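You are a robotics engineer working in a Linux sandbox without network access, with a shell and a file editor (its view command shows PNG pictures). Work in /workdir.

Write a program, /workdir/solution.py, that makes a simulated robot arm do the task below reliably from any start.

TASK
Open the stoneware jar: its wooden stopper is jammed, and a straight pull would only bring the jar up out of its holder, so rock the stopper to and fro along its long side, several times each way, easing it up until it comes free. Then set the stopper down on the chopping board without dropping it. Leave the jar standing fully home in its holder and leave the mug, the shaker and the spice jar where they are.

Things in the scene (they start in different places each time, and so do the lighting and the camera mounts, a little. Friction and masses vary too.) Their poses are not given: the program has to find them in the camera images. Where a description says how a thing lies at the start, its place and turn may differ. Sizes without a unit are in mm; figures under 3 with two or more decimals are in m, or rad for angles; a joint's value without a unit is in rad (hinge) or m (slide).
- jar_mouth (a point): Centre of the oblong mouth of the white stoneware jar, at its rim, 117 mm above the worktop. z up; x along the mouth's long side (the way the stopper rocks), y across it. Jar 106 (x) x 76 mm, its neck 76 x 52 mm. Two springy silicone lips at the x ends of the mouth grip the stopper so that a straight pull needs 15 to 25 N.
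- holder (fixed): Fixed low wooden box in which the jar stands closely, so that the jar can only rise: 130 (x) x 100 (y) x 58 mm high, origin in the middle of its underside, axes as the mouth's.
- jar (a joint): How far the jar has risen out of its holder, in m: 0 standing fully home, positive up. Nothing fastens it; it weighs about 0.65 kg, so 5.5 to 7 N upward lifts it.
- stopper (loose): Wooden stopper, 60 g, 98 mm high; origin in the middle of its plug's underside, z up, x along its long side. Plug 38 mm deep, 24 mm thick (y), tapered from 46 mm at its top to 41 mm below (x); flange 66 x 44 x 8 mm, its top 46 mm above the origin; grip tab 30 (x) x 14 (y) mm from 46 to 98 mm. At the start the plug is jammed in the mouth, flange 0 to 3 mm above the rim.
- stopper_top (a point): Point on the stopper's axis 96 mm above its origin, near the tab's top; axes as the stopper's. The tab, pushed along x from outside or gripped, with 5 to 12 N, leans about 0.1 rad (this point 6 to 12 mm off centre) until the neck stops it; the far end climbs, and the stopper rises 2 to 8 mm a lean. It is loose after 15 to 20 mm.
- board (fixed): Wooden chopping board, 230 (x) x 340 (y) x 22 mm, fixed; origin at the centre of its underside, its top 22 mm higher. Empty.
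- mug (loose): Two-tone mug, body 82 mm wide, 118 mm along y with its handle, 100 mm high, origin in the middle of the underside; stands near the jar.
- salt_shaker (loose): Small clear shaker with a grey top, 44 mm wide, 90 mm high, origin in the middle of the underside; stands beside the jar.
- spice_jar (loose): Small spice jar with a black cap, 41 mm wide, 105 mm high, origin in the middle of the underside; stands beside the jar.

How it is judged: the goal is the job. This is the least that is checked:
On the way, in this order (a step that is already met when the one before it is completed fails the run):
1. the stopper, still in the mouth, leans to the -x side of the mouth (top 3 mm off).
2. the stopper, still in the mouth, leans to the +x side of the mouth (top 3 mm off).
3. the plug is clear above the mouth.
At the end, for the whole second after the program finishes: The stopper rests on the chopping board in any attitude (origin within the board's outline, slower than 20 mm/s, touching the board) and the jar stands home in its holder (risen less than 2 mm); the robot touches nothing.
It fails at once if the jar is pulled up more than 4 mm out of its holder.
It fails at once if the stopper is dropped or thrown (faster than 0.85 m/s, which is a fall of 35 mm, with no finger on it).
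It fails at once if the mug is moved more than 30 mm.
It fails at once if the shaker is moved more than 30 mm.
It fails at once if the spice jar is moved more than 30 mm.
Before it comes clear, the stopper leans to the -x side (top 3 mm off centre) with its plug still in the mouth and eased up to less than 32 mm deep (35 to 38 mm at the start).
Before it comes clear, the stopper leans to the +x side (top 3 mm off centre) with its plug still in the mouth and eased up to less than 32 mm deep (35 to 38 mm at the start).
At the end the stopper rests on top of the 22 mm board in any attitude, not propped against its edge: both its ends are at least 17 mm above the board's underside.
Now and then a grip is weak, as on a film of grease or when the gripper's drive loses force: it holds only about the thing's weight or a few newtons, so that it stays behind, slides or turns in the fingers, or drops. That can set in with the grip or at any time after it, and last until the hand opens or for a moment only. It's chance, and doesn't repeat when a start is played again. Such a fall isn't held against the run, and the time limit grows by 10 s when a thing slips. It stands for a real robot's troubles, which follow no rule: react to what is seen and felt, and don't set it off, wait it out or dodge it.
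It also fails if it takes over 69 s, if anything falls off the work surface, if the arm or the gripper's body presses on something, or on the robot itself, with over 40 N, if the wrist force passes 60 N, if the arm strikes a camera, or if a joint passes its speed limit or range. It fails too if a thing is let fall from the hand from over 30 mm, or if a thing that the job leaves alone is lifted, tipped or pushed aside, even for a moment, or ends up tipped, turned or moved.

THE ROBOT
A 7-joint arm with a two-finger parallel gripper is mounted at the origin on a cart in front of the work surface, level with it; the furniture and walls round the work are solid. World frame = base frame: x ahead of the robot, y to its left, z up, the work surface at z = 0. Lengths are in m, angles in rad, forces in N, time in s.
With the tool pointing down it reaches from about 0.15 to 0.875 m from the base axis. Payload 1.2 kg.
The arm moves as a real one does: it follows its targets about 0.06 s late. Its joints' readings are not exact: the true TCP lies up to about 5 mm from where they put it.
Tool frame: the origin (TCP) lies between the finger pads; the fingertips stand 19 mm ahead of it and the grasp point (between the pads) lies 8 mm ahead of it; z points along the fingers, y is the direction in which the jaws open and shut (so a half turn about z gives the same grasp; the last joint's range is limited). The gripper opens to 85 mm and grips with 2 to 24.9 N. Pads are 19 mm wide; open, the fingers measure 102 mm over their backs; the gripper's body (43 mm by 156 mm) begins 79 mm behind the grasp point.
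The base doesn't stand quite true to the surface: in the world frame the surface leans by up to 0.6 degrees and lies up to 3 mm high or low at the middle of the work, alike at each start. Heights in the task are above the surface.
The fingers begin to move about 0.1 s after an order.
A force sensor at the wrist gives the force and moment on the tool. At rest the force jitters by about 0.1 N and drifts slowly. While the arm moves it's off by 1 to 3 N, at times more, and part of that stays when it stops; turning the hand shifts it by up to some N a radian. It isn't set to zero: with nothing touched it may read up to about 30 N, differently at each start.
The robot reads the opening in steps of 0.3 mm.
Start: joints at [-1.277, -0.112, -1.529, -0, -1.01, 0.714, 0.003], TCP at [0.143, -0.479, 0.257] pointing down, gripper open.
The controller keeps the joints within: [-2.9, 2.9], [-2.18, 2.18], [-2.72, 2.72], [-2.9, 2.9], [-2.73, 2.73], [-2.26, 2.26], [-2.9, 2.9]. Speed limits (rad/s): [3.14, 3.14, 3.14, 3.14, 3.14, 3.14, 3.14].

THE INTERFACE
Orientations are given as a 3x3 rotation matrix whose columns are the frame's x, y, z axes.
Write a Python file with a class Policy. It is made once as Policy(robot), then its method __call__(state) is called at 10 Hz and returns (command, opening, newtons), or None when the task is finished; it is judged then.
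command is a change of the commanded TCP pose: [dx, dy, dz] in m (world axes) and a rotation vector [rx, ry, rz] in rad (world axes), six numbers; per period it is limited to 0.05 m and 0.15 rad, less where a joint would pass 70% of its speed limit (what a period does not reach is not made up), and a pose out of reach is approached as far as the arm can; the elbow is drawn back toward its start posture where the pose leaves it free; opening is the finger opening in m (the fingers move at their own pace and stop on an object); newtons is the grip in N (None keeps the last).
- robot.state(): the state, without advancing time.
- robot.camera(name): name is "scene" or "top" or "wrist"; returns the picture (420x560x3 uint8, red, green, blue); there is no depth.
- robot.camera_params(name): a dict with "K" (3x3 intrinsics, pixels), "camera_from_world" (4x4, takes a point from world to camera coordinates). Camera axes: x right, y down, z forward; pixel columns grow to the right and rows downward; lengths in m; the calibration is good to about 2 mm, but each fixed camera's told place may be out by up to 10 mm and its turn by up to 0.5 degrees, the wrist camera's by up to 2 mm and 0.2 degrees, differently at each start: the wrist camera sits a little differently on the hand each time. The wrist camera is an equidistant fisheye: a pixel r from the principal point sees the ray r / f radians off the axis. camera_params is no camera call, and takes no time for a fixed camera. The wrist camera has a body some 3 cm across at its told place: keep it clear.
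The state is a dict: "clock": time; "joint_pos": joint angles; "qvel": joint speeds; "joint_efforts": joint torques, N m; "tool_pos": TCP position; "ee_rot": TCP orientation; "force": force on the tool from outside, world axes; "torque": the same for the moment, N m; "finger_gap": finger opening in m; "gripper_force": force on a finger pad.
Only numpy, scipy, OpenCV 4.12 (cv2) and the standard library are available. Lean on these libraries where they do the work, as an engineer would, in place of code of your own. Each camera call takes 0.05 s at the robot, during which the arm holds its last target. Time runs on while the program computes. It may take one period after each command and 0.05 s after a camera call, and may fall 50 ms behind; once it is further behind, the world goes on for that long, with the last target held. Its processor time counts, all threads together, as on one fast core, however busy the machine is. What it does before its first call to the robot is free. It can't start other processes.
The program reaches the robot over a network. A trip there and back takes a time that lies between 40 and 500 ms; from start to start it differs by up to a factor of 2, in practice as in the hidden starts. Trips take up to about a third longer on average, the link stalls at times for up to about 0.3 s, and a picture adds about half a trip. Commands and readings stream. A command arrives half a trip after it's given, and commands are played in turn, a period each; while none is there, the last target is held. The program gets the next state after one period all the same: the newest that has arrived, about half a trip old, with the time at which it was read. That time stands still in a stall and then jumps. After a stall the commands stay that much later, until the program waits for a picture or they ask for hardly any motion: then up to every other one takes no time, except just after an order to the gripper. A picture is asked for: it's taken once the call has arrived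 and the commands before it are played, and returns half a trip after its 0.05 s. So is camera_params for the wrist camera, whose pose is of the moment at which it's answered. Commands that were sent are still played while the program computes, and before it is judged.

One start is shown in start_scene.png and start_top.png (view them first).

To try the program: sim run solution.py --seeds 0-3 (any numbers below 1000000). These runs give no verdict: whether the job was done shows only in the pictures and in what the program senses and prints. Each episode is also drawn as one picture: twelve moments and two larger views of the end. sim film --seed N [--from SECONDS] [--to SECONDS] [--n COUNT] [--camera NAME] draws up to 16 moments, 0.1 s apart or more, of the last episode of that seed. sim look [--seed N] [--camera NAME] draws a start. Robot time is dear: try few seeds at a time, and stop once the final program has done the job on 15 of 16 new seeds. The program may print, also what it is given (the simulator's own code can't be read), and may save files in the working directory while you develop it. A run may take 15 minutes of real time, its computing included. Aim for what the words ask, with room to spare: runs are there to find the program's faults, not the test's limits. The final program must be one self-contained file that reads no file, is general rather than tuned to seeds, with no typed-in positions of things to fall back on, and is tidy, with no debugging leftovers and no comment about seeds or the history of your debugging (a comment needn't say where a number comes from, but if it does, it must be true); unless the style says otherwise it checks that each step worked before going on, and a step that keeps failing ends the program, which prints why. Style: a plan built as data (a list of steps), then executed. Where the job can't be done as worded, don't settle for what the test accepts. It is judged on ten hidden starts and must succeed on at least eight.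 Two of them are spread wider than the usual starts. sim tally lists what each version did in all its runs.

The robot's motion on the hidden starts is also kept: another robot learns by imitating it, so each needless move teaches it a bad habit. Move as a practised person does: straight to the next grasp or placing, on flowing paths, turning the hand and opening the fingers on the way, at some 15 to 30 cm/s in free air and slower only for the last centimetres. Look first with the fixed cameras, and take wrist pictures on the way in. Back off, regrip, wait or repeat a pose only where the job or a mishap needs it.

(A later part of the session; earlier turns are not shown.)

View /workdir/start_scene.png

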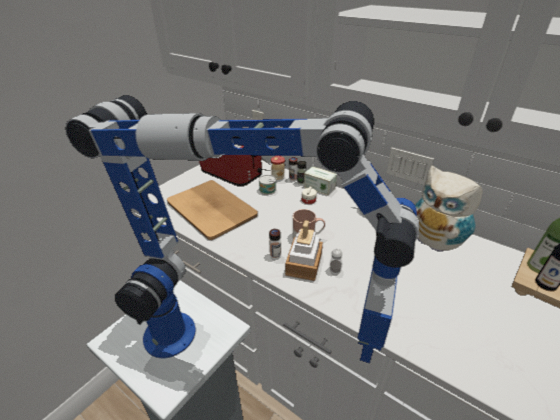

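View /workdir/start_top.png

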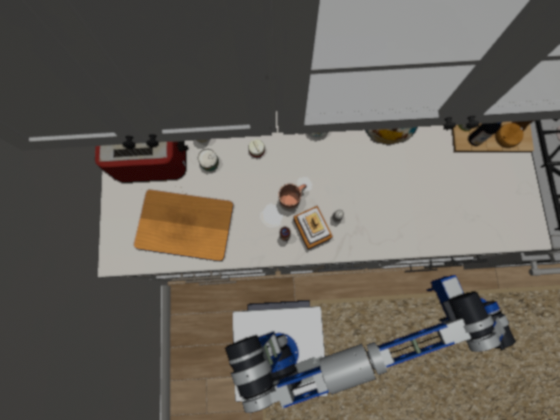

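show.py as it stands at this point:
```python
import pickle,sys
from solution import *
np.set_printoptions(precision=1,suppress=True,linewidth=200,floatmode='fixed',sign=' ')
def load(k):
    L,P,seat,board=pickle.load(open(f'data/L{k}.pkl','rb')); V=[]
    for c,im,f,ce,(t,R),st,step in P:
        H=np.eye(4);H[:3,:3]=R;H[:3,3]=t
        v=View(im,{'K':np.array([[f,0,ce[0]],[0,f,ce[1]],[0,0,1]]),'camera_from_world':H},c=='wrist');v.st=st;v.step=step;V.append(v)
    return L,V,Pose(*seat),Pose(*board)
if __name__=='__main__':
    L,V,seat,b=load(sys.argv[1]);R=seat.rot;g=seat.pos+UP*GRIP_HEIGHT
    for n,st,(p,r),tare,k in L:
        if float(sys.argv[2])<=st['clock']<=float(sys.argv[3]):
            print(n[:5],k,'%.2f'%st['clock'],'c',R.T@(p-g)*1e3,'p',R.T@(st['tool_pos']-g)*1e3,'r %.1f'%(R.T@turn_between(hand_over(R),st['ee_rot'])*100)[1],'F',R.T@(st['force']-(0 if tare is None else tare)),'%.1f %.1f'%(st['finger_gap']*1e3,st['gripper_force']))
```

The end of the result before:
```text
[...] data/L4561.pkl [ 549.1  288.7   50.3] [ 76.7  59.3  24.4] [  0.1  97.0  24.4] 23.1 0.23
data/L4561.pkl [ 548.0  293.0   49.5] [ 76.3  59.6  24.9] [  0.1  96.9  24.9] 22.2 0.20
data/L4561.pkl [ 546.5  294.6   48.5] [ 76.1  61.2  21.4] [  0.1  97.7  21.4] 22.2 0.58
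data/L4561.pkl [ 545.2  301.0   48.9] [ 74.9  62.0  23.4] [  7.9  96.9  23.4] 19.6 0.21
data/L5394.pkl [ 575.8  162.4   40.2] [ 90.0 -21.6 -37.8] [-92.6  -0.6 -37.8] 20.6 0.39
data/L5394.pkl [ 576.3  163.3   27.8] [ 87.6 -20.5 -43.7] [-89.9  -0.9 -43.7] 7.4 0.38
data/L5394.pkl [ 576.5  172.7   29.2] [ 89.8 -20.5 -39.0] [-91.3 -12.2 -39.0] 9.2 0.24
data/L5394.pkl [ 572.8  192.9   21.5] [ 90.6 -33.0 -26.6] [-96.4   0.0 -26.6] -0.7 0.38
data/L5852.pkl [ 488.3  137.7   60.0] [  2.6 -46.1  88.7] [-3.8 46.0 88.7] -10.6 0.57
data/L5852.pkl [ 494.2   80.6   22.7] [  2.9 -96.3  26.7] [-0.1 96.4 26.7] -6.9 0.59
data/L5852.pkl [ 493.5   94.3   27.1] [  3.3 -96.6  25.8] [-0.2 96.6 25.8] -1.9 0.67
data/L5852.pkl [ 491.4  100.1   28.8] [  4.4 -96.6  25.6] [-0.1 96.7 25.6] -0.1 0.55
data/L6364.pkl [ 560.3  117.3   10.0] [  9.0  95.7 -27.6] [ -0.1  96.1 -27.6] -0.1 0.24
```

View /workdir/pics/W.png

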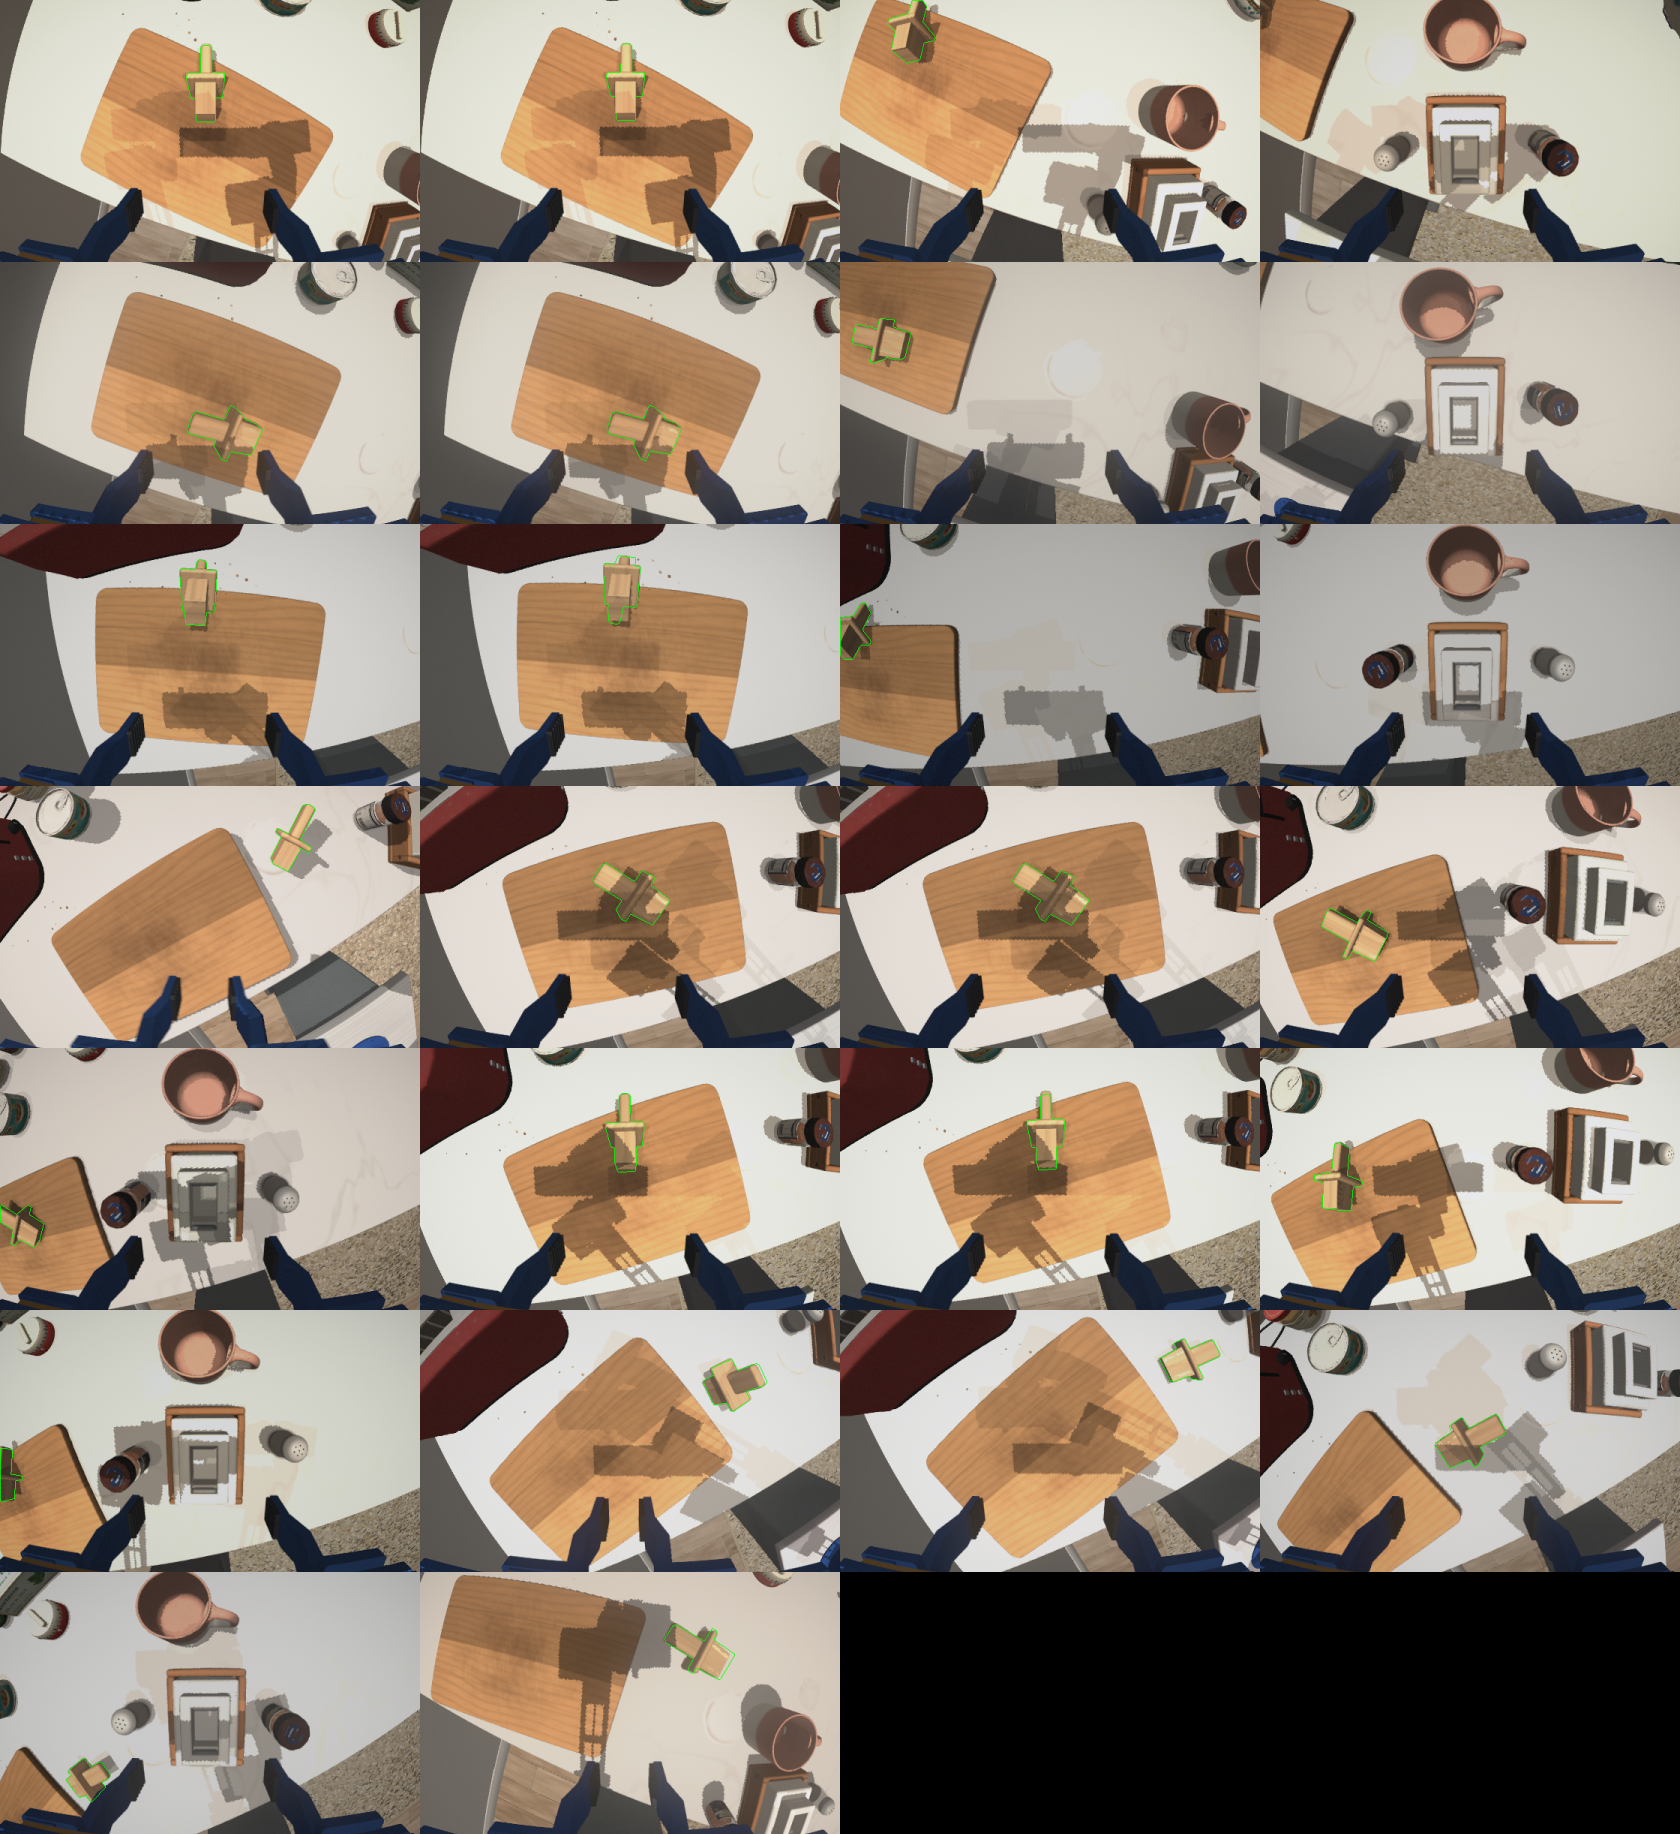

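```bash
cd /workdir; cat > fa.py <<'E'
def _fault(c,st):
    if _J['step']=='draw' and _J['n']>=5 and not _J.get('done'): _J['on']=1
    if c[1]>0 and _J.get('on'): _J['on']=0;_J['done']=1
    return (c[0],c[1],2.0) if _J.get('on') else c
E
cat > fb.py <<'E'
def _fault(c,st):
    return (c[0],c[1],2.0) if _J['step'] in('carry','set_down') else c
E
cat > fc.py <<'E'
def _fault(c,st):
    if _J['step']=='draw' and _J['n']==7 and 'k' not in _J: _J['k']=3
    if _J.get('k',0)>0: _J['k']-=1; return c[0],0.018,c[2]
    return c
E
cat > fd.py <<'E'
LOOSE=0.004;LEANS_LEAST=2
def _fault(c,st):
    global LOOSE,LEANS_LEAST
    if _J['step']=='draw': LOOSE=0.02;LEANS_LEAST=6
    return c
E
i=15; for f in fa fb fc fd; do cat solution.py dev_tail.py $f.py > dev.py; sim run dev.py --seeds $i | grep -v "  fit"; i=$((i+1)); done
```

```text
seed 15: ran (28.23 s, 0.88 s of it while the program computed)
  peaks (forces smoothed over 0.04 s; joint_speed as a share of its limit): {'wrist_N': 14.98, 'joint_speed': 0.22}
  printed:
    draw: the grip went weak while drawing the stopper.
    rock: the grip went weak while rocking.
    The stopper is on the board.
    log 372 seat [ 401.8 -222.9   81.1] board [ 452.0  378.0   22.0] hand in stopper [-2.0 -0.3 82.3]
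     rise [  1.4   5.8   7.6  11.2  13.2  20.5  16.1  23.6] 
     x    [ -6.0   2.5  -7.4   3.0  -8.5  11.6 -10.9  11.2] 
     Fx   [ 7.9 -7.2  5.1 -6.8  4.0 -4.5  6.1 -5.5] 
     Fz-  [-0.9 -3.4 -4.8 -3.9 -5.4 -3.4 -0.2 -2.5]
      draw Fz [-2.9 -0.0  0.6 -2.2 -2.7 -2.9 -2.1 -0.1  0.2 -1.6 -3.2 -3.0 -3.4 -3.3 -2.1 -3.9]
      set_down Fz [-0.6 -0.1 -0.9  0.0  0.4 -0.0  0.3  0.2  0.3  5.9 10.4]
      let_go Fz [14.4 15.4  8.9  0.9  0.7  0.5  0.9 -0.2 -0.0  0.3  1.2  1.3]
seed 15 drawn, picture: /workdir/pics/film_33_15.png
1 run
seed 16: ran (19.22 s, 0.37 s of it while the program computed)
  peaks (forces smoothed over 0.04 s; joint_speed as a share of its limit): {'wrist_N': 11.74, 'joint_speed': 0.24}
  printed:
    The stopper is on the board.
    log 4119 seat [ 428.8 -188.4   82.2] board [ 512.0  246.0   22.0] hand in stopper [-1.1  1.2 81.5]
     rise [  1.4   6.1   7.7  12.1  13.1  20.8] 
     x    [-5.9  2.9 -7.5  2.6 -8.2 10.8] 
     Fx   [ 7.2 -7.0  5.9 -7.1  5.3 -4.9] 
     Fz-  [-1.4 -2.9 -3.4 -2.8 -5.6 -2.6]
      draw Fz [-2.0 -0.9 -1.0 -1.2 -1.8 -1.1 -0.9 -1.3 -0.7 -1.7]
      set_down Fz [-0.7 -1.2 -1.3 -0.6 -0.2 -0.3 -0.8 -0.3 -0.6  2.0  2.8  2.9  4.0  3.1  3.1  3.1  2.8  2.8  2.8  3.0  7.5 10.8]
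      let_go Fz [11.4 11.4 11.6  9.6  8.4  1.5  0.5  0.1 -0.8 -0.5 -0.7  0.5]
seed 16 drawn, picture: /workdir/pics/film_34_16.png
1 run
seed 17: ran (34.45 s, 0.77 s of it while the program computed)
  peaks (forces smoothed over 0.04 s; joint_speed as a share of its limit): {'wrist_N': 16.65, 'joint_speed': 0.25}
  printed:
    draw: the grip went weak while drawing the stopper.
    rock: the grip went weak while rocking.
    rock: the grip went weak while rocking.
    The stopper is on the board.
    log 140 seat [ 465.9 -343.5   80.9] board [ 488.0  234.0   22.0] hand in stopper [-0.6  1.2 80.7]
     rise [  1.6   5.7   8.0  11.3  13.5  17.6  18.3  22.1  14.8  19.4  20.5] 
     x    [-5.1  3.7 -6.1  2.1 -7.7  6.4 -7.5 13.8 -7.8  7.8 -8.5] 
     Fx   [ 7.5 -7.0  5.8 -7.6  5.9 -6.0  5.8 -5.2  6.8 -5.4  6.3] 
     Fz-  [-1.0 -1.1 -6.2 -0.8 -4.7 -2.8 -3.5 -3.4 -0.1 -2.9 -3.0]
      draw Fz [-1.5 -0.0  0.3 -1.6 -2.9 -3.4 -2.5 -2.3 -1.6 -3.1 -3.0 -3.2 -3.1 -2.4 -2.8 -3.0 -2.8]
      set_down Fz [-1.3 -1.1 -1.3 -0.4 -0.3 -0.3 -0.0 -0.3 -0.5  5.3 10.2]
      let_go Fz [14.6 16.9  7.7 -0.6  0.4  0.5 -0.2 -0.7  0.5  0.3  0.6]
seed 17 drawn, picture: /workdir/pics/film_35_17.png
1 run
seed 18: ran (19.6 s, 0.46 s of it while the program computed)
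  peaks (forces smoothed over 0.04 s; joint_speed as a share of its limit): {'wrist_N': 12.59, 'joint_speed': 0.3}
  printed:
    draw: the lips still hold the plug.
    The stopper is on the board.
    log 582 seat [ 475.1 -210.3   81.3] board [ 460.0  374.0   22.0] hand in stopper [-0.6  1.8 81.0]
     rise [  1.6   6.1   7.0   9.9  12.0  20.9] 
     x    [-6.1  3.2 -5.3  3.6 -8.1 13.7] 
     Fx   [ 8.3 -7.1  5.8 -6.6  5.9 -5.3] 
     Fz-  [-2.0 -1.5 -7.8 -2.5 -4.0 -1.4]
      draw Fz [-4.3 -6.0 -1.5  0.5  0.8 -0.0 -2.1 -2.6 -2.3 -1.8 -2.2 -2.5]
      set_down Fz [ 0.4 -0.5 -0.9 -0.4 -0.1 -0.1 -0.1 -0.2 -0.5  5.3  9.7]
      let_go Fz [11.8 12.5  6.7 -0.5 -0.0  0.5  0.8 -0.1 -0.1  0.0  0.5  1.1]
seed 18 drawn, picture: /workdir/pics/film_36_18.png
1 run
```

```bash
cd /workdir; python3 show.py 372 11.5 24.5 | cut -c1-120; echo;  python3 show.py 140 6 21 | awk 'NR<14 || ($NF<20 && $(NF-1)<20)' ; echo; python3 show.py 582 6 8.2; python3 -c "
import cv2,numpy as np
I=[cv2.resize(cv2.imread('pics/film_%d_%d.png'%(33+i,15+i))[675:],None,fx=.7,fy=.7) for i in range(4)]
cv2.imwrite('pics/W.png',np.vstack([np.hstack(I[:2]),np.hstack(I[2:])]))"
```

View /workdir/pics/W.png

```text
draw 6 11.50 c [ 0.5 -0.2 21.8] p [ 3.3 -0.9 19.3] r -1.4 F [ 3.5  0.1 -2.2] 13.8 24.9
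draw 6 11.58 c [ 0.6 -0.2 23.0] p [ 3.0 -0.8 19.6] r -1.7 F [ 3.7  0.1 -2.7] 13.8 24.9
draw 6 11.68 c [ 0.8 -0.2 24.2] p [ 2.7 -0.9 20.8] r -2.0 F [ 3.6 -0.0 -2.9] 13.8 24.9
relea 6 11.78 c [-1.4 -0.5 22.8] p [-3.6 -0.9 21.9] r -0.7 F [ 0.3 -0.0 -0.9] 14.1 2.0
relea 6 11.89 c [-3.6 -0.9 21.4] p [-2.7 -0.4 23.3] r -1.6 F [ 0.2 -0.2 -0.7] 14.1 2.0
relea 6 11.99 c [-3.6 -0.9 21.4] p [-2.0 -0.3 23.8] r -2.0 F [ 0.5 -0.4 -0.8] 14.1 2.0
relea 6 12.09 c [-3.6 -0.9 21.4] p [-2.9 -0.3 22.7] r -1.4 F [ 0.3 -0.3 -0.4] 14.1 2.0
relea 6 12.18 c [-3.6 -0.9 21.4] p [-2.7 -0.4 21.6] r -1.3 F [ 1.5 -0.2  0.2] 13.8 24.9
relea 6 12.29 c [-3.6 -0.9 23.9] p [-6.1 -0.5 21.0] r -0.1 F [-0.2 -0.1 -0.1] 22.0 0.0
relea 6 12.39 c [-3.6 -0.9 31.2] p [-4.9 -0.5 20.9] r -0.4 F [ 0.6  0.4  0.4] 34.4 0.0
relea 6 12.48 c [-3.5 -0.8 43.5] p [-5.4 -0.5 21.9] r -0.2 F [ 0.7  0.1 -0.4] 45.7 0.0
relea 6 12.58 c [-3.1 -0.7 59.4] p [-4.6 -0.4 26.2] r -0.3 F [ 0.5  0.0  0.2] 49.4 0.0
relea 6 12.68 c [-2.3 -0.5 71.6] p [-4.4 -0.5 35.2] r -0.0 F [ 0.2  0.0 -0.7] 49.9 0.0
relea 6 12.79 c [-1.2 -0.3 78.9] p [-3.3 -0.5 50.3] r 0.0 F [ 0.4  0.7 -1.0] 49.9 0.0
relea 6 12.88 c [  0.0   0.0  80.9] p [-1.9 -0.4 64.5] r -0.1 F [ 0.8 -0.1 -0.2] 49.9 0.0
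grip 6 12.98 c [-0.5  0.0 78.2] p [-1.0 -0.3 76.1] r -0.3 F [ 0.7 -0.0  0.0] 49.9 0.0
grip 6 13.47 c [-1.8  0.0 70.3] p [-0.0 -0.1 81.8] r 0.1 F [ 0.3  0.1 -0.1] 49.9 0.0
grip 6 13.62 c [-2.9  0.0 59.1] p [ 1.0 -0.0 81.4] r -0.3 F [ 0.6 -0.3  0.4] 49.9 0.0
grip 6 13.72 c [-3.6  0.1 47.8] p [  1.8   0.0  74.9] r -1.1 F [ 1.4  0.4 -0.2] 49.9 0.0
grip 6 13.82 c [-4.0  0.1 36.5] p [-1.8 -0.0 65.8] r -0.8 F [ 0.6 -0.2  0.8] 49.9 0.0
grip 6 13.92 c [-4.3  0.1 25.2] p [-2.8  0.2 54.9] r -1.4 F [-0.2  0.2  0.6] 49.9 0.0
grip 6 14.03 c [-4.3  0.1 17.2] p [-3.7  0.4 42.5] r -2.2 F [ 0.2  0.1 -0.2] 49.9 0.0
grip 6 14.12 c [-4.3  0.1 14.5] p [-4.0  0.4 31.2] r -2.9 F [ 0.7  0.3 -0.3] 49.9 0.0
grip 6 14.22 c [-4.3  0.1 14.5] p [-4.6  0.3 21.2] r -3.4 F [ 0.3 -0.2  0.1] 49.9 0.0
grip 6 14.30 c [-4.3  0.1 14.5] p [-4.7  0.3 16.4] r -3.7 F [ 0.7 -0.1 -0.5] 49.9 0.0
grip 6 14.43 c [-4.3  0.1 14.5] p [-4.2  0.3 14.7] r -4.0 F [ 0.7  0.2  0.1] 49.9 0.0
grip 6 14.52 c [-4.3  0.1 14.5] p [-4.0  0.3 14.9] r -4.1 F [ 0.7  0.1  0.3] 42.9 0.0
grip 6 14.62 c [-4.3  0.1 14.5] p [-4.0  0.3 15.0] r -4.1 F [ 0.5  0.3  0.0] 29.6 0.0
grip 6 14.72 c [-4.3  0.1 14.5] p [-4.0  0.3 15.0] r -4.1 F [ 0.6  0.2  0.1] 17.8 0.0
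rock 6 14.82 c [-8.5  0.1 13.7] p [-4.0 -0.0 15.0] r -4.1 F [ 0.2  0.0 -0.0] 13.8 24.8
rock 6 14.93 c [-12.3  -0.1  12.9] p [-4.0 -0.1 15.0] r -4.1 F [ 0.2 -0.8 -0.2] 13.8 24.8
relea 6 15.03 c [-10.4  -0.1  13.3] p [-3.9 -0.3 14.9] r -5.6 F [ 0.2 -0.6  0.3] 14.1 4.3
relea 6 15.12 c [-5.8 -0.2 14.4] p [-7.0 -0.3 14.8] r -8.2 F [ 1.5 -0.5  0.9] 13.8 24.9
relea 6 15.21 c [-3.9 -0.3 14.9] p [-8.1 -0.2 15.1] r -9.6 F [ 2.3 -0.9 -1.0] 13.8 24.9
relea 6 15.31 c [-3.9 -0.3 14.9] p [-7.5 -0.2 15.0] r -8.5 F [ 2.0 -0.7  1.7] 13.8 24.9
relea 6 15.43 c [-3.9 -0.3 14.9] p [-5.8 -0.1 14.8] r -6.0 F [ 0.7 -0.9  2.4] 13.8 24.9
relea 6 15.53 c [-3.9 -0.3 14.9] p [-5.3 -0.1 14.7] r -5.3 F [-0.3 -0.9  2.4] 13.8 24.9
relea 6 15.60 c [-3.9 -0.3 17.6] p [-7.0  1.4 14.1] r -4.6 F [-0.9  0.3  0.2] 18.3 0.0
relea 6 15.72 c [-3.9 -0.3 25.7] p [-6.2  3.0 14.0] r -4.8 F [ 0.1 -0.1 -0.5] 33.3 0.0
relea 6 15.82 c [-3.7 -0.3 39.3] p [-5.5  3.3 15.0] r -4.9 F [-0.3  0.5 -0.4] 45.7 0.0
relea 6 15.91 c [-3.3 -0.3 57.0] p [-4.8  2.2 18.9] r -4.8 F [ 0.0  0.0 -0.5] 49.4 0.0
relea 6 16.02 c [-2.5 -0.2 70.6] p [-4.4  0.5 29.7] r -4.0 F [-0.2 -1.6 -0.4] 49.9 0.0
relea 6 16.11 c [-1.3 -0.1 78.6] p [-3.1 -0.9 42.8] r -3.3 F [ 0.0 -0.1 -0.9] 49.9 0.0
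relea 6 16.23 c [  0.0   0.0  80.9] p [-1.9 -2.3 62.3] r -1.9 F [ 0.1 -0.0 -0.0] 49.9 0.0
grip 6 16.32 c [-0.4  0.1 78.2] p [-1.0 -2.0 73.9] r -1.0 F [-0.1  0.3  0.1] 49.9 0.0
grip 6 16.88 c [-1.4  0.4 70.3] p [ 0.1 -0.0 81.4] r 0.1 F [ 0.5 -0.4 -0.2] 49.9 0.0
grip 6 16.99 c [-2.4  0.7 59.1] p [  0.7   0.3  81.1] r -0.1 F [ 0.5 -0.4  0.8] 49.9 0.0
grip 6 17.09 c [-3.0  0.9 47.8] p [  1.7   0.7  75.8] r -0.8 F [ 0.0 -0.1  0.3] 49.9 0.0
grip 6 17.17 c [-3.3  1.0 36.5] p [  0.6   1.0  68.2] r -0.9 F [-0.1  0.1  0.4] 49.9 0.0
grip 6 17.28 c [-3.5  1.0 25.2] p [-3.0  1.2 54.8] r -0.5 F [-1.2 -0.5 -0.2] 49.9 0.0
grip 6 17.39 c [-3.5  1.0 17.2] p [-3.0  1.4 42.5] r -1.1 F [-0.2 -1.2  0.2] 49.9 0.0
grip 6 17.48 c [-3.5  1.0 14.5] p [-3.3  1.5 32.1] r -1.5 F [ 0.3 -0.8 -0.6] 49.9 0.0
grip 6 17.58 c [-3.5  1.0 14.5] p [-3.8  1.4 21.9] r -1.8 F [ 0.2 -0.2 -0.3] 49.9 0.0
grip 6 17.68 c [-3.5  1.0 14.5] p [-4.0  1.3 15.9] r -2.0 F [-0.5 -0.0 -0.1] 49.9 0.0
grip 6 17.79 c [-3.5  1.0 14.5] p [-3.4  1.2 14.8] r -2.2 F [-0.1 -0.1 -0.0] 49.9 0.0
grip 6 17.89 c [-3.5  1.0 14.5] p [-3.3  1.2 14.9] r -2.3 F [-0.1 -0.1  0.1] 42.0 0.0
grip 6 17.99 c [-3.5  1.0 14.5] p [-3.3  1.2 14.9] r -2.3 F [-0.3 -0.1  0.2] 29.6 0.0
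grip 6 18.07 c [-3.5  1.0 14.5] p [-3.2  1.2 15.0] r -2.3 F [ 0.0 -0.2  0.1] 18.9 0.0
rock 6 18.19 c [-7.8  0.9 13.7] p [-3.3  0.2 15.0] r -2.3 F [-0.0 -1.1 -0.2] 13.8 24.8
rock 6 18.29 c [-11.7   0.8  13.0] p [-3.2  0.1 15.0] r -2.3 F [ 0.1 -0.8  0.4] 13.8 24.8
rock 6 18.38 c [-14.9   0.7  12.4] p [-3.8  0.2 15.0] r -3.4 F [ 1.1 -0.8  0.6] 13.8 24.8
rock 6 18.49 c [-17.2   0.6  12.1] p [-6.2  0.2 15.3] r -7.1 F [ 1.4 -0.8  0.7] 13.8 24.8
rock 6 18.59 c [-18.3   0.5  12.1] p [-8.1  0.1 15.5] r -9.8 F [ 2.8 -0.8  0.2] 13.8 24.8
rock 6 18.69 c [-18.2   0.3  12.5] p [-9.3  0.1 15.7] r -11.6 F [ 4.1 -1.0  1.7] 13.8 24.8
rock 6 18.79 c [-16.8   0.3  13.2] p [-10.5   0.1  15.8] r -12.8 F [ 5.4 -0.5  1.2] 13.8 24.8
rock 6 18.89 c [-14.4   0.3  14.3] p [-10.9   0.1  15.8] r -13.2 F [ 6.1 -0.3  1.1] 13.8 24.8
rock 6 18.98 c [-10.9   0.2  15.7] p [-10.8   0.0  15.8] r -12.9 F [ 5.7 -0.9  3.1] 13.8 24.8
rock 6 19.09 c [-6.8  0.1 17.2] p [-10.5  -0.1  15.9] r -11.2 F [ 4.8 -0.6  1.7] 13.8 24.9
rock 6 19.19 c [-2.3 -0.0 18.6] p [-10.3  -0.1  16.1] r -8.4 F [ 4.2 -1.2  1.6] 13.8 24.9
rock 7 19.29 c [ 2.1 -0.1 20.1] p [-9.9 -0.0 16.3] r -4.7 F [ 1.7 -1.0  1.6] 13.8 24.9
rock 7 19.38 c [ 6.1 -0.2 21.3] p [-9.6 -0.1 16.4] r -1.4 F [ 1.6 -0.5  0.8] 13.8 24.9
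rock 7 19.49 c [ 9.4 -0.2 22.2] p [-7.6 -0.0 16.9] r 3.0 F [ 0.5 -0.3 -0.0] 13.8 24.9
rock 7 19.57 c [11.8 -0.3 22.8] p [-5.7  0.0 17.3] r 5.5 F [-0.7 -0.8 -0.8] 13.8 24.9
rock 7 19.68 c [13.0 -0.4 23.3] p [-3.2  1.5 18.1] r 9.0 F [-1.3 -0.5 -0.6] 13.8 24.9
rock 7 19.79 c [13.0 -0.4 23.3] p [-1.1  1.5 19.0] r 11.5 F [-4.4 -0.2 -1.8] 13.8 24.9
rock 7 19.88 c [11.8 -0.4 23.3] p [  2.6   1.5  20.3] r 12.2 F [-5.5 -0.3 -0.2] 13.8 24.9
rock 7 19.99 c [ 9.4 -0.4 22.9] p [  6.7   1.4  21.6] r 11.8 F [-4.6  0.2 -1.1] 13.8 24.9
rock 7 20.07 c [ 6.1 -0.4 22.2] p [  8.2   1.4  22.0] r 11.3 F [-4.8  0.3 -1.6] 13.8 24.9
rock 7 20.18 c [ 2.1 -0.4 21.3] p [ 11.2   1.4  23.4] r 9.2 F [-3.6 -0.0 -2.2] 13.8 24.9
rock 7 20.30 c [-2.3 -0.3 20.3] p [  9.5   1.4  23.6] r 6.7 F [-2.9  0.5 -2.5] 13.8 24.9
draw 8 20.39 c [-2.3 -0.3 21.3] p [  7.4   1.3  23.4] r 4.1 F [-1.6  0.5 -2.1] 13.8 24.9
draw 8 20.91 c [-2.2 -0.3 22.5] p [ 2.3 -0.1 22.8] r -1.4 F [ 1.5 -0.0 -0.1] 13.8 24.9
draw 8 21.01 c [-2.1 -0.3 23.7] p [ 2.1 -0.1 22.6] r -1.7 F [ 2.3  0.1  0.2] 13.8 24.9
draw 8 21.10 c [-2.1 -0.3 24.9] p [ 1.4 -0.2 22.8] r -2.5 F [ 3.0  0.2 -1.6] 13.8 24.9
draw 8 21.21 c [-2.0 -0.3 26.1] p [ 0.5 -0.1 23.1] r -3.6 F [ 3.5 -0.1 -3.2] 13.8 24.9
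draw 8 21.31 c [-2.0 -0.3 27.3] p [-0.4 -0.2 24.0] r -4.7 F [ 3.4  0.1 -3.0] 13.8 24.9
draw 8 21.42 c [-2.0 -0.3 30.3] p [-1.4 -0.3 25.4] r -5.9 F [ 3.7  0.3 -3.4] 13.8 24.9
draw 8 21.51 c [-2.0 -0.3 35.3] p [-2.2 -0.3 26.6] r -6.9 F [ 3.2  0.2 -3.3] 13.8 24.9
draw 8 21.61 c [-2.0 -0.3 40.3] p [-2.7 -0.4 28.3] r -7.5 F [ 2.7  0.0 -2.1] 13.8 24.9
draw 8 21.71 c [-2.0 -0.3 45.3] p [-2.9 -0.5 30.0] r -7.4 F [ 3.7 -0.1 -3.9] 13.8 24.9
carry 8 21.81 c [-3.6  2.9 51.7] p [-6.1 -0.8 35.4] r -6.5 F [ 0.6 -0.2 -3.6] 13.8 24.9
carry 8 21.88 c [-8.8 13.6 57.6] p [-6.5 -1.0 39.3] r -6.3 F [ 0.3 -0.2 -0.5] 13.8 24.9
carry 8 22.01 c [-17.0  30.3  62.3] p [-5.0 -1.8 47.6] r -6.9 F [ 0.4 -0.2 -0.2] 13.8 24.9
carry 8 22.11 c [-27.8  52.4  66.0] p [-7.1  3.9 54.5] r -7.3 F [ 0.2 -0.4 -0.2] 13.8 24.9
carry 8 22.21 c [-39.8  77.0  68.7] p [-13.4  21.2  60.7] r -7.4 F [-0.1 -0.2 -0.2] 13.8 24.9
carry 8 22.31 c [-51.9 101.6  70.6] p [-21.0  40.3  67.7] r -7.9 F [-0.1  0.3  0.8] 13.8 24.9
carry 8 22.41 c [-64.0 126.3  71.9] p [-32.4  64.9  71.8] r -8.0 F [ 0.5  0.2 -0.1] 13.8 24.9
carry 8 22.50 c [-76.0 150.9  72.8] p [-43.6  87.8  74.2] r -8.0 F [ 0.2  0.2 -0.1] 13.8 24.9
carry 8 22.61 c [-88.1 175.6  73.3] p [-56.8 114.7  75.9] r -8.0 F [ 0.2 -0.2 -0.5] 13.8 24.9
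carry 8 22.71 c [-100.2  200.3   73.6] p [-69.0 139.4  77.0] r -7.9 F [-0.6  0.0 -0.3] 13.8 24.9
carry 8 22.81 c [-112.3  225.0   73.8] p [-81.3 164.1  77.3] r -7.9 F [-0.5  0.6  0.5] 13.8 24.9
carry 8 22.90 c [-124.4  249.7   73.7] p [-93.4 186.3  77.0] r -7.8 F [ 0.3  0.2  0.2] 13.8 24.9
carry 8 23.00 c [-136.5  274.3   73.4] p [-107.3  210.2   75.8] r -7.4 F [-0.5 -0.0 -0.1] 13.8 24.9
carry 8 23.10 c [-148.6  299.0   72.8] p [-119.6  235.2   75.8] r -7.4 F [-0.1 -0.4  0.0] 13.8 24.9
carry 8 23.20 c [-160.6  323.7   71.9] p [-132.2  260.1   75.7] r -7.4 F [ 0.1  0.2 -0.2] 13.8 24.9
carry 8 23.31 c [-172.7  348.3   70.6] p [-145.9  287.4   75.3] r -7.4 F [-0.3  0.1 -0.7] 13.8 24.9
carry 8 23.41 c [-184.8  373.0   68.9] p [-157.9  311.7   74.6] r -7.4 F [ 0.2  0.2  0.3] 13.8 24.9
carry 8 23.50 c [-196.8  397.6   66.5] p [-169.1  334.1   73.6] r -7.4 F [ 0.2 -0.1  0.2] 13.8 24.9
carry 8 23.57 c [-208.8  422.1   63.3] p [-177.1  350.5   72.8] r -7.4 F [ 0.1 -0.1  0.2] 13.8 24.9
carry 8 23.57 c [-220.7  446.4   58.9] p [-177.1  350.5   72.8] r -7.4 F [ 0.1 -0.1  0.1] 13.8 24.9
carry 8 23.81 c [-232.5  470.4   52.6] p [-200.5  401.3   68.2] r -7.7 F [-0.2  0.7  0.1] 13.8 24.9
carry 8 23.91 c [-243.7  493.3   42.5] p [-197.5  397.5   67.9] r -8.0 F [ 1.5 -2.9 -0.2] 13.8 24.9
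carry 8 24.01 c [-253.0  512.4   25.1] p [-209.2  427.4   64.8] r -8.0 F [-0.9  1.6  0.4] 13.8 24.9
carry 8 24.11 c [-260.4  527.5    4.1] p [-225.2  451.0   59.5] r -7.5 F [-0.7  0.1 -0.0] 13.8 24.9
carry 8 24.20 c [-264.6  536.0  -15.9] p [-234.5  473.0   53.2] r -7.6 F [ 0.7 -0.2  0.4] 13.8 24.9
carry 8 24.31 c [-266.4  539.6  -31.8] p [-246.6  497.6   41.0] r -7.7 F [-0.2  0.2  0.2] 13.8 24.9
carry 8 24.40 c [-266.8  540.6  -42.4] p [-255.4  514.8   24.5] r -7.6 F [-0.5  0.2  0.1] 13.8 24.9

rock 2 6.11 c [-4.3  3.1  5.9] p [ 3.4  1.3  5.7] r 7.6 F [-3.5  0.5 -6.2] 13.8 24.9
rock 2 6.20 c [-8.2  3.3  4.8] p [ 3.5  1.4  5.7] r 6.4 F [-4.0  0.3 -3.8] 13.8 24.9
rock 2 6.31 c [-11.5   3.4   3.7] p [ 3.0  1.6  5.8] r 2.5 F [-1.3 -0.4 -4.4] 13.8 24.9
rock 2 6.41 c [-13.9   3.3   3.0] p [ 0.7  1.8  6.4] r -0.9 F [ 0.0 -0.9 -3.7] 13.8 24.9
rock 2 6.50 c [-15.1   3.3   2.7] p [-1.3  1.9  6.9] r -4.0 F [-0.0 -1.0 -1.9] 13.8 24.9
rock 2 6.62 c [-15.1   3.3   2.8] p [-3.4  2.0  7.5] r -7.6 F [ 1.4  0.2 -0.9] 13.8 24.9
rock 2 6.71 c [-13.9   3.0   3.6] p [-4.6  2.3  7.8] r -9.8 F [ 2.5 -1.6  1.5] 13.8 24.9
rock 2 6.81 c [-11.5   2.8   4.5] p [-5.6  2.5  7.8] r -11.3 F [ 2.7 -1.1  1.2] 13.8 24.9
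rock 2 6.91 c [-8.2  2.6  5.9] p [-6.1  2.5  7.9] r -11.9 F [ 4.4 -1.2  3.6] 13.8 24.9
rock 2 6.99 c [-4.3  2.4  7.2] p [-6.0  2.4  8.0] r -11.2 F [ 5.8 -0.9  1.6] 13.8 24.9
rock 2 7.12 c [ 0.0  2.1  8.6] p [-5.9  2.2  8.0] r -8.5 F [ 3.7 -1.0  2.1] 13.8 24.9
rock 3 7.21 c [  4.3   1.8  10.0] p [-5.9  2.1  8.2] r -5.5 F [ 1.7 -1.4  2.7] 13.8 24.9
rock 3 7.29 c [  8.2   1.6  11.3] p [-5.8  1.9  8.2] r -2.5 F [ 1.3 -0.4  2.4] 13.8 24.9
relea 8 13.91 c [-0.1  2.0 31.5] p [-0.9  2.1 28.2] r -8.9 F [ 1.7 -0.8 -1.5] 14.1 3.6
relea 8 14.01 c [-0.7  2.1 25.6] p [-4.8  3.8 29.2] r -7.7 F [-1.0  0.3 -1.5] 17.5 0.0
relea 8 14.11 c [-0.9  2.1 22.8] p [-3.2  2.1 31.8] r -8.4 F [-0.2  0.0 -0.3] 18.0 0.0
relea 8 14.22 c [-0.9  2.1 22.8] p [-1.5 -0.2 31.3] r -9.1 F [-0.2  0.7  0.9] 17.5 0.4
relea 8 14.42 c [-0.9  2.1 22.8] p [-1.2  0.4 29.5] r -9.3 F [-2.2  1.8  2.8] 14.4 1.0
grip 8 16.95 c [-3.6 -0.6 13.2] p [-3.2 -0.6 14.1] r -1.7 F [-0.0  0.1 -0.0] 17.8 0.0
relea 8 17.25 c [-9.1  0.2 12.1] p [-1.2  1.4 12.0] r -3.2 F [ 0.9 -1.7 -1.3] 14.1 3.5
relea 8 17.34 c [-3.7  1.1 12.1] p [-7.3  1.4 11.1] r -4.8 F [-0.0 -0.7 -0.3] 14.1 2.6
grip 8 20.25 c [ 0.6 -0.2 13.4] p [ 1.1 -0.2 13.5] r 5.0 F [-0.1 -0.0 -0.0] 17.8 0.0
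relea 8 20.55 c [-5.6  0.5 12.3] p [  2.3   1.8  12.3] r 3.5 F [ 1.1 -1.5  0.4] 14.1 1.6
relea 8 20.64 c [-0.2  1.4 12.3] p [-3.0  2.3 11.9] r 0.9 F [ 0.7  0.4  0.3] 14.4 1.3
relea 8 20.75 c [  2.3   1.8  12.3] p [-10.5  -0.3  11.8] r 0.4 F [-2.0  0.3  0.6] 14.4 1.3
relea 8 20.84 c [  2.3   1.8  12.3] p [-5.7  1.4 11.4] r 1.0 F [-1.0 -1.0  0.3] 14.1 1.3
relea 8 20.95 c [  2.3   1.8  12.3] p [  1.7   1.4  11.5] r 2.4 F [ 1.0 -0.5  0.2] 14.1 1.3

rock 1 6.04 c [ 15.3   0.6   9.2] p [-0.1  2.3  4.3] r 8.1 F [-2.4  0.6  2.1] 13.8 24.9
rock 1 6.12 c [ 15.3   0.7   9.7] p [ 1.2  2.3  5.1] r 10.3 F [-5.0  0.4  2.1] 13.8 24.9
rock 1 6.24 c [ 14.1   0.8   9.8] p [ 2.6  2.2  5.8] r 12.5 F [-6.9  1.0  1.1] 13.8 24.9
rock 1 6.34 c [ 11.7   0.9   9.8] p [ 3.1  2.1  6.1] r 13.4 F [-7.1  0.8  1.6] 13.8 24.9
rock 1 6.44 c [ 8.4  0.9  9.4] p [ 3.1  2.2  6.1] r 13.4 F [-7.0  0.8  0.2] 13.8 24.9
rock 1 6.51 c [ 4.4  1.0  8.6] p [ 3.2  2.1  6.2] r 12.9 F [-6.4  0.9 -1.0] 13.8 24.9
rock 1 6.63 c [ 0.0  1.1  7.7] p [ 3.1  2.1  6.1] r 10.4 F [-3.8  0.8 -1.5] 13.8 24.9
draw 2 6.74 c [-0.1  1.1  8.7] p [ 3.2  2.0  6.1] r 6.9 F [-2.6  1.4 -4.3] 13.8 24.9
draw 2 7.30 c [-0.1  1.1  3.7] p [-0.2  1.8  6.9] r 0.3 F [-0.1  1.9 -6.0] 13.8 24.9
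rock 2 7.41 c [-4.5  1.3  2.0] p [-0.3  1.8  7.0] r 0.2 F [-0.1  2.1 -7.8] 13.8 24.9
rock 2 7.50 c [-8.5  1.6  0.5] p [-0.3  1.8  7.5] r 0.1 F [-0.2  2.4 -6.4] 13.8 24.9
rock 2 7.58 c [-11.8   1.8   0.2] p [-0.0  1.8  6.8] r -0.2 F [-2.9  2.2  5.8] 13.8 24.9
rock 2 7.70 c [-14.2   2.0  -0.0] p [-1.0  1.7  6.5] r -4.2 F [ 0.1  2.0  1.3] 13.8 24.9
rock 2 7.81 c [-15.4   2.2   0.2] p [-1.9  1.8  6.5] r -7.8 F [ 1.3  1.5  2.8] 13.8 24.9
rock 2 7.91 c [-15.4   2.3   0.8] p [-3.5  1.8  6.8] r -10.3 F [ 3.0  0.6  3.4] 13.8 24.9
rock 2 8.00 c [-14.1   2.3   1.8] p [-4.5  1.8  6.7] r -11.9 F [ 4.3  0.3  3.9] 13.8 24.9
rock 2 8.11 c [-11.8   2.4   3.0] p [-5.3  1.8  6.9] r -12.9 F [ 5.8  0.4  4.5] 13.8 24.9
```

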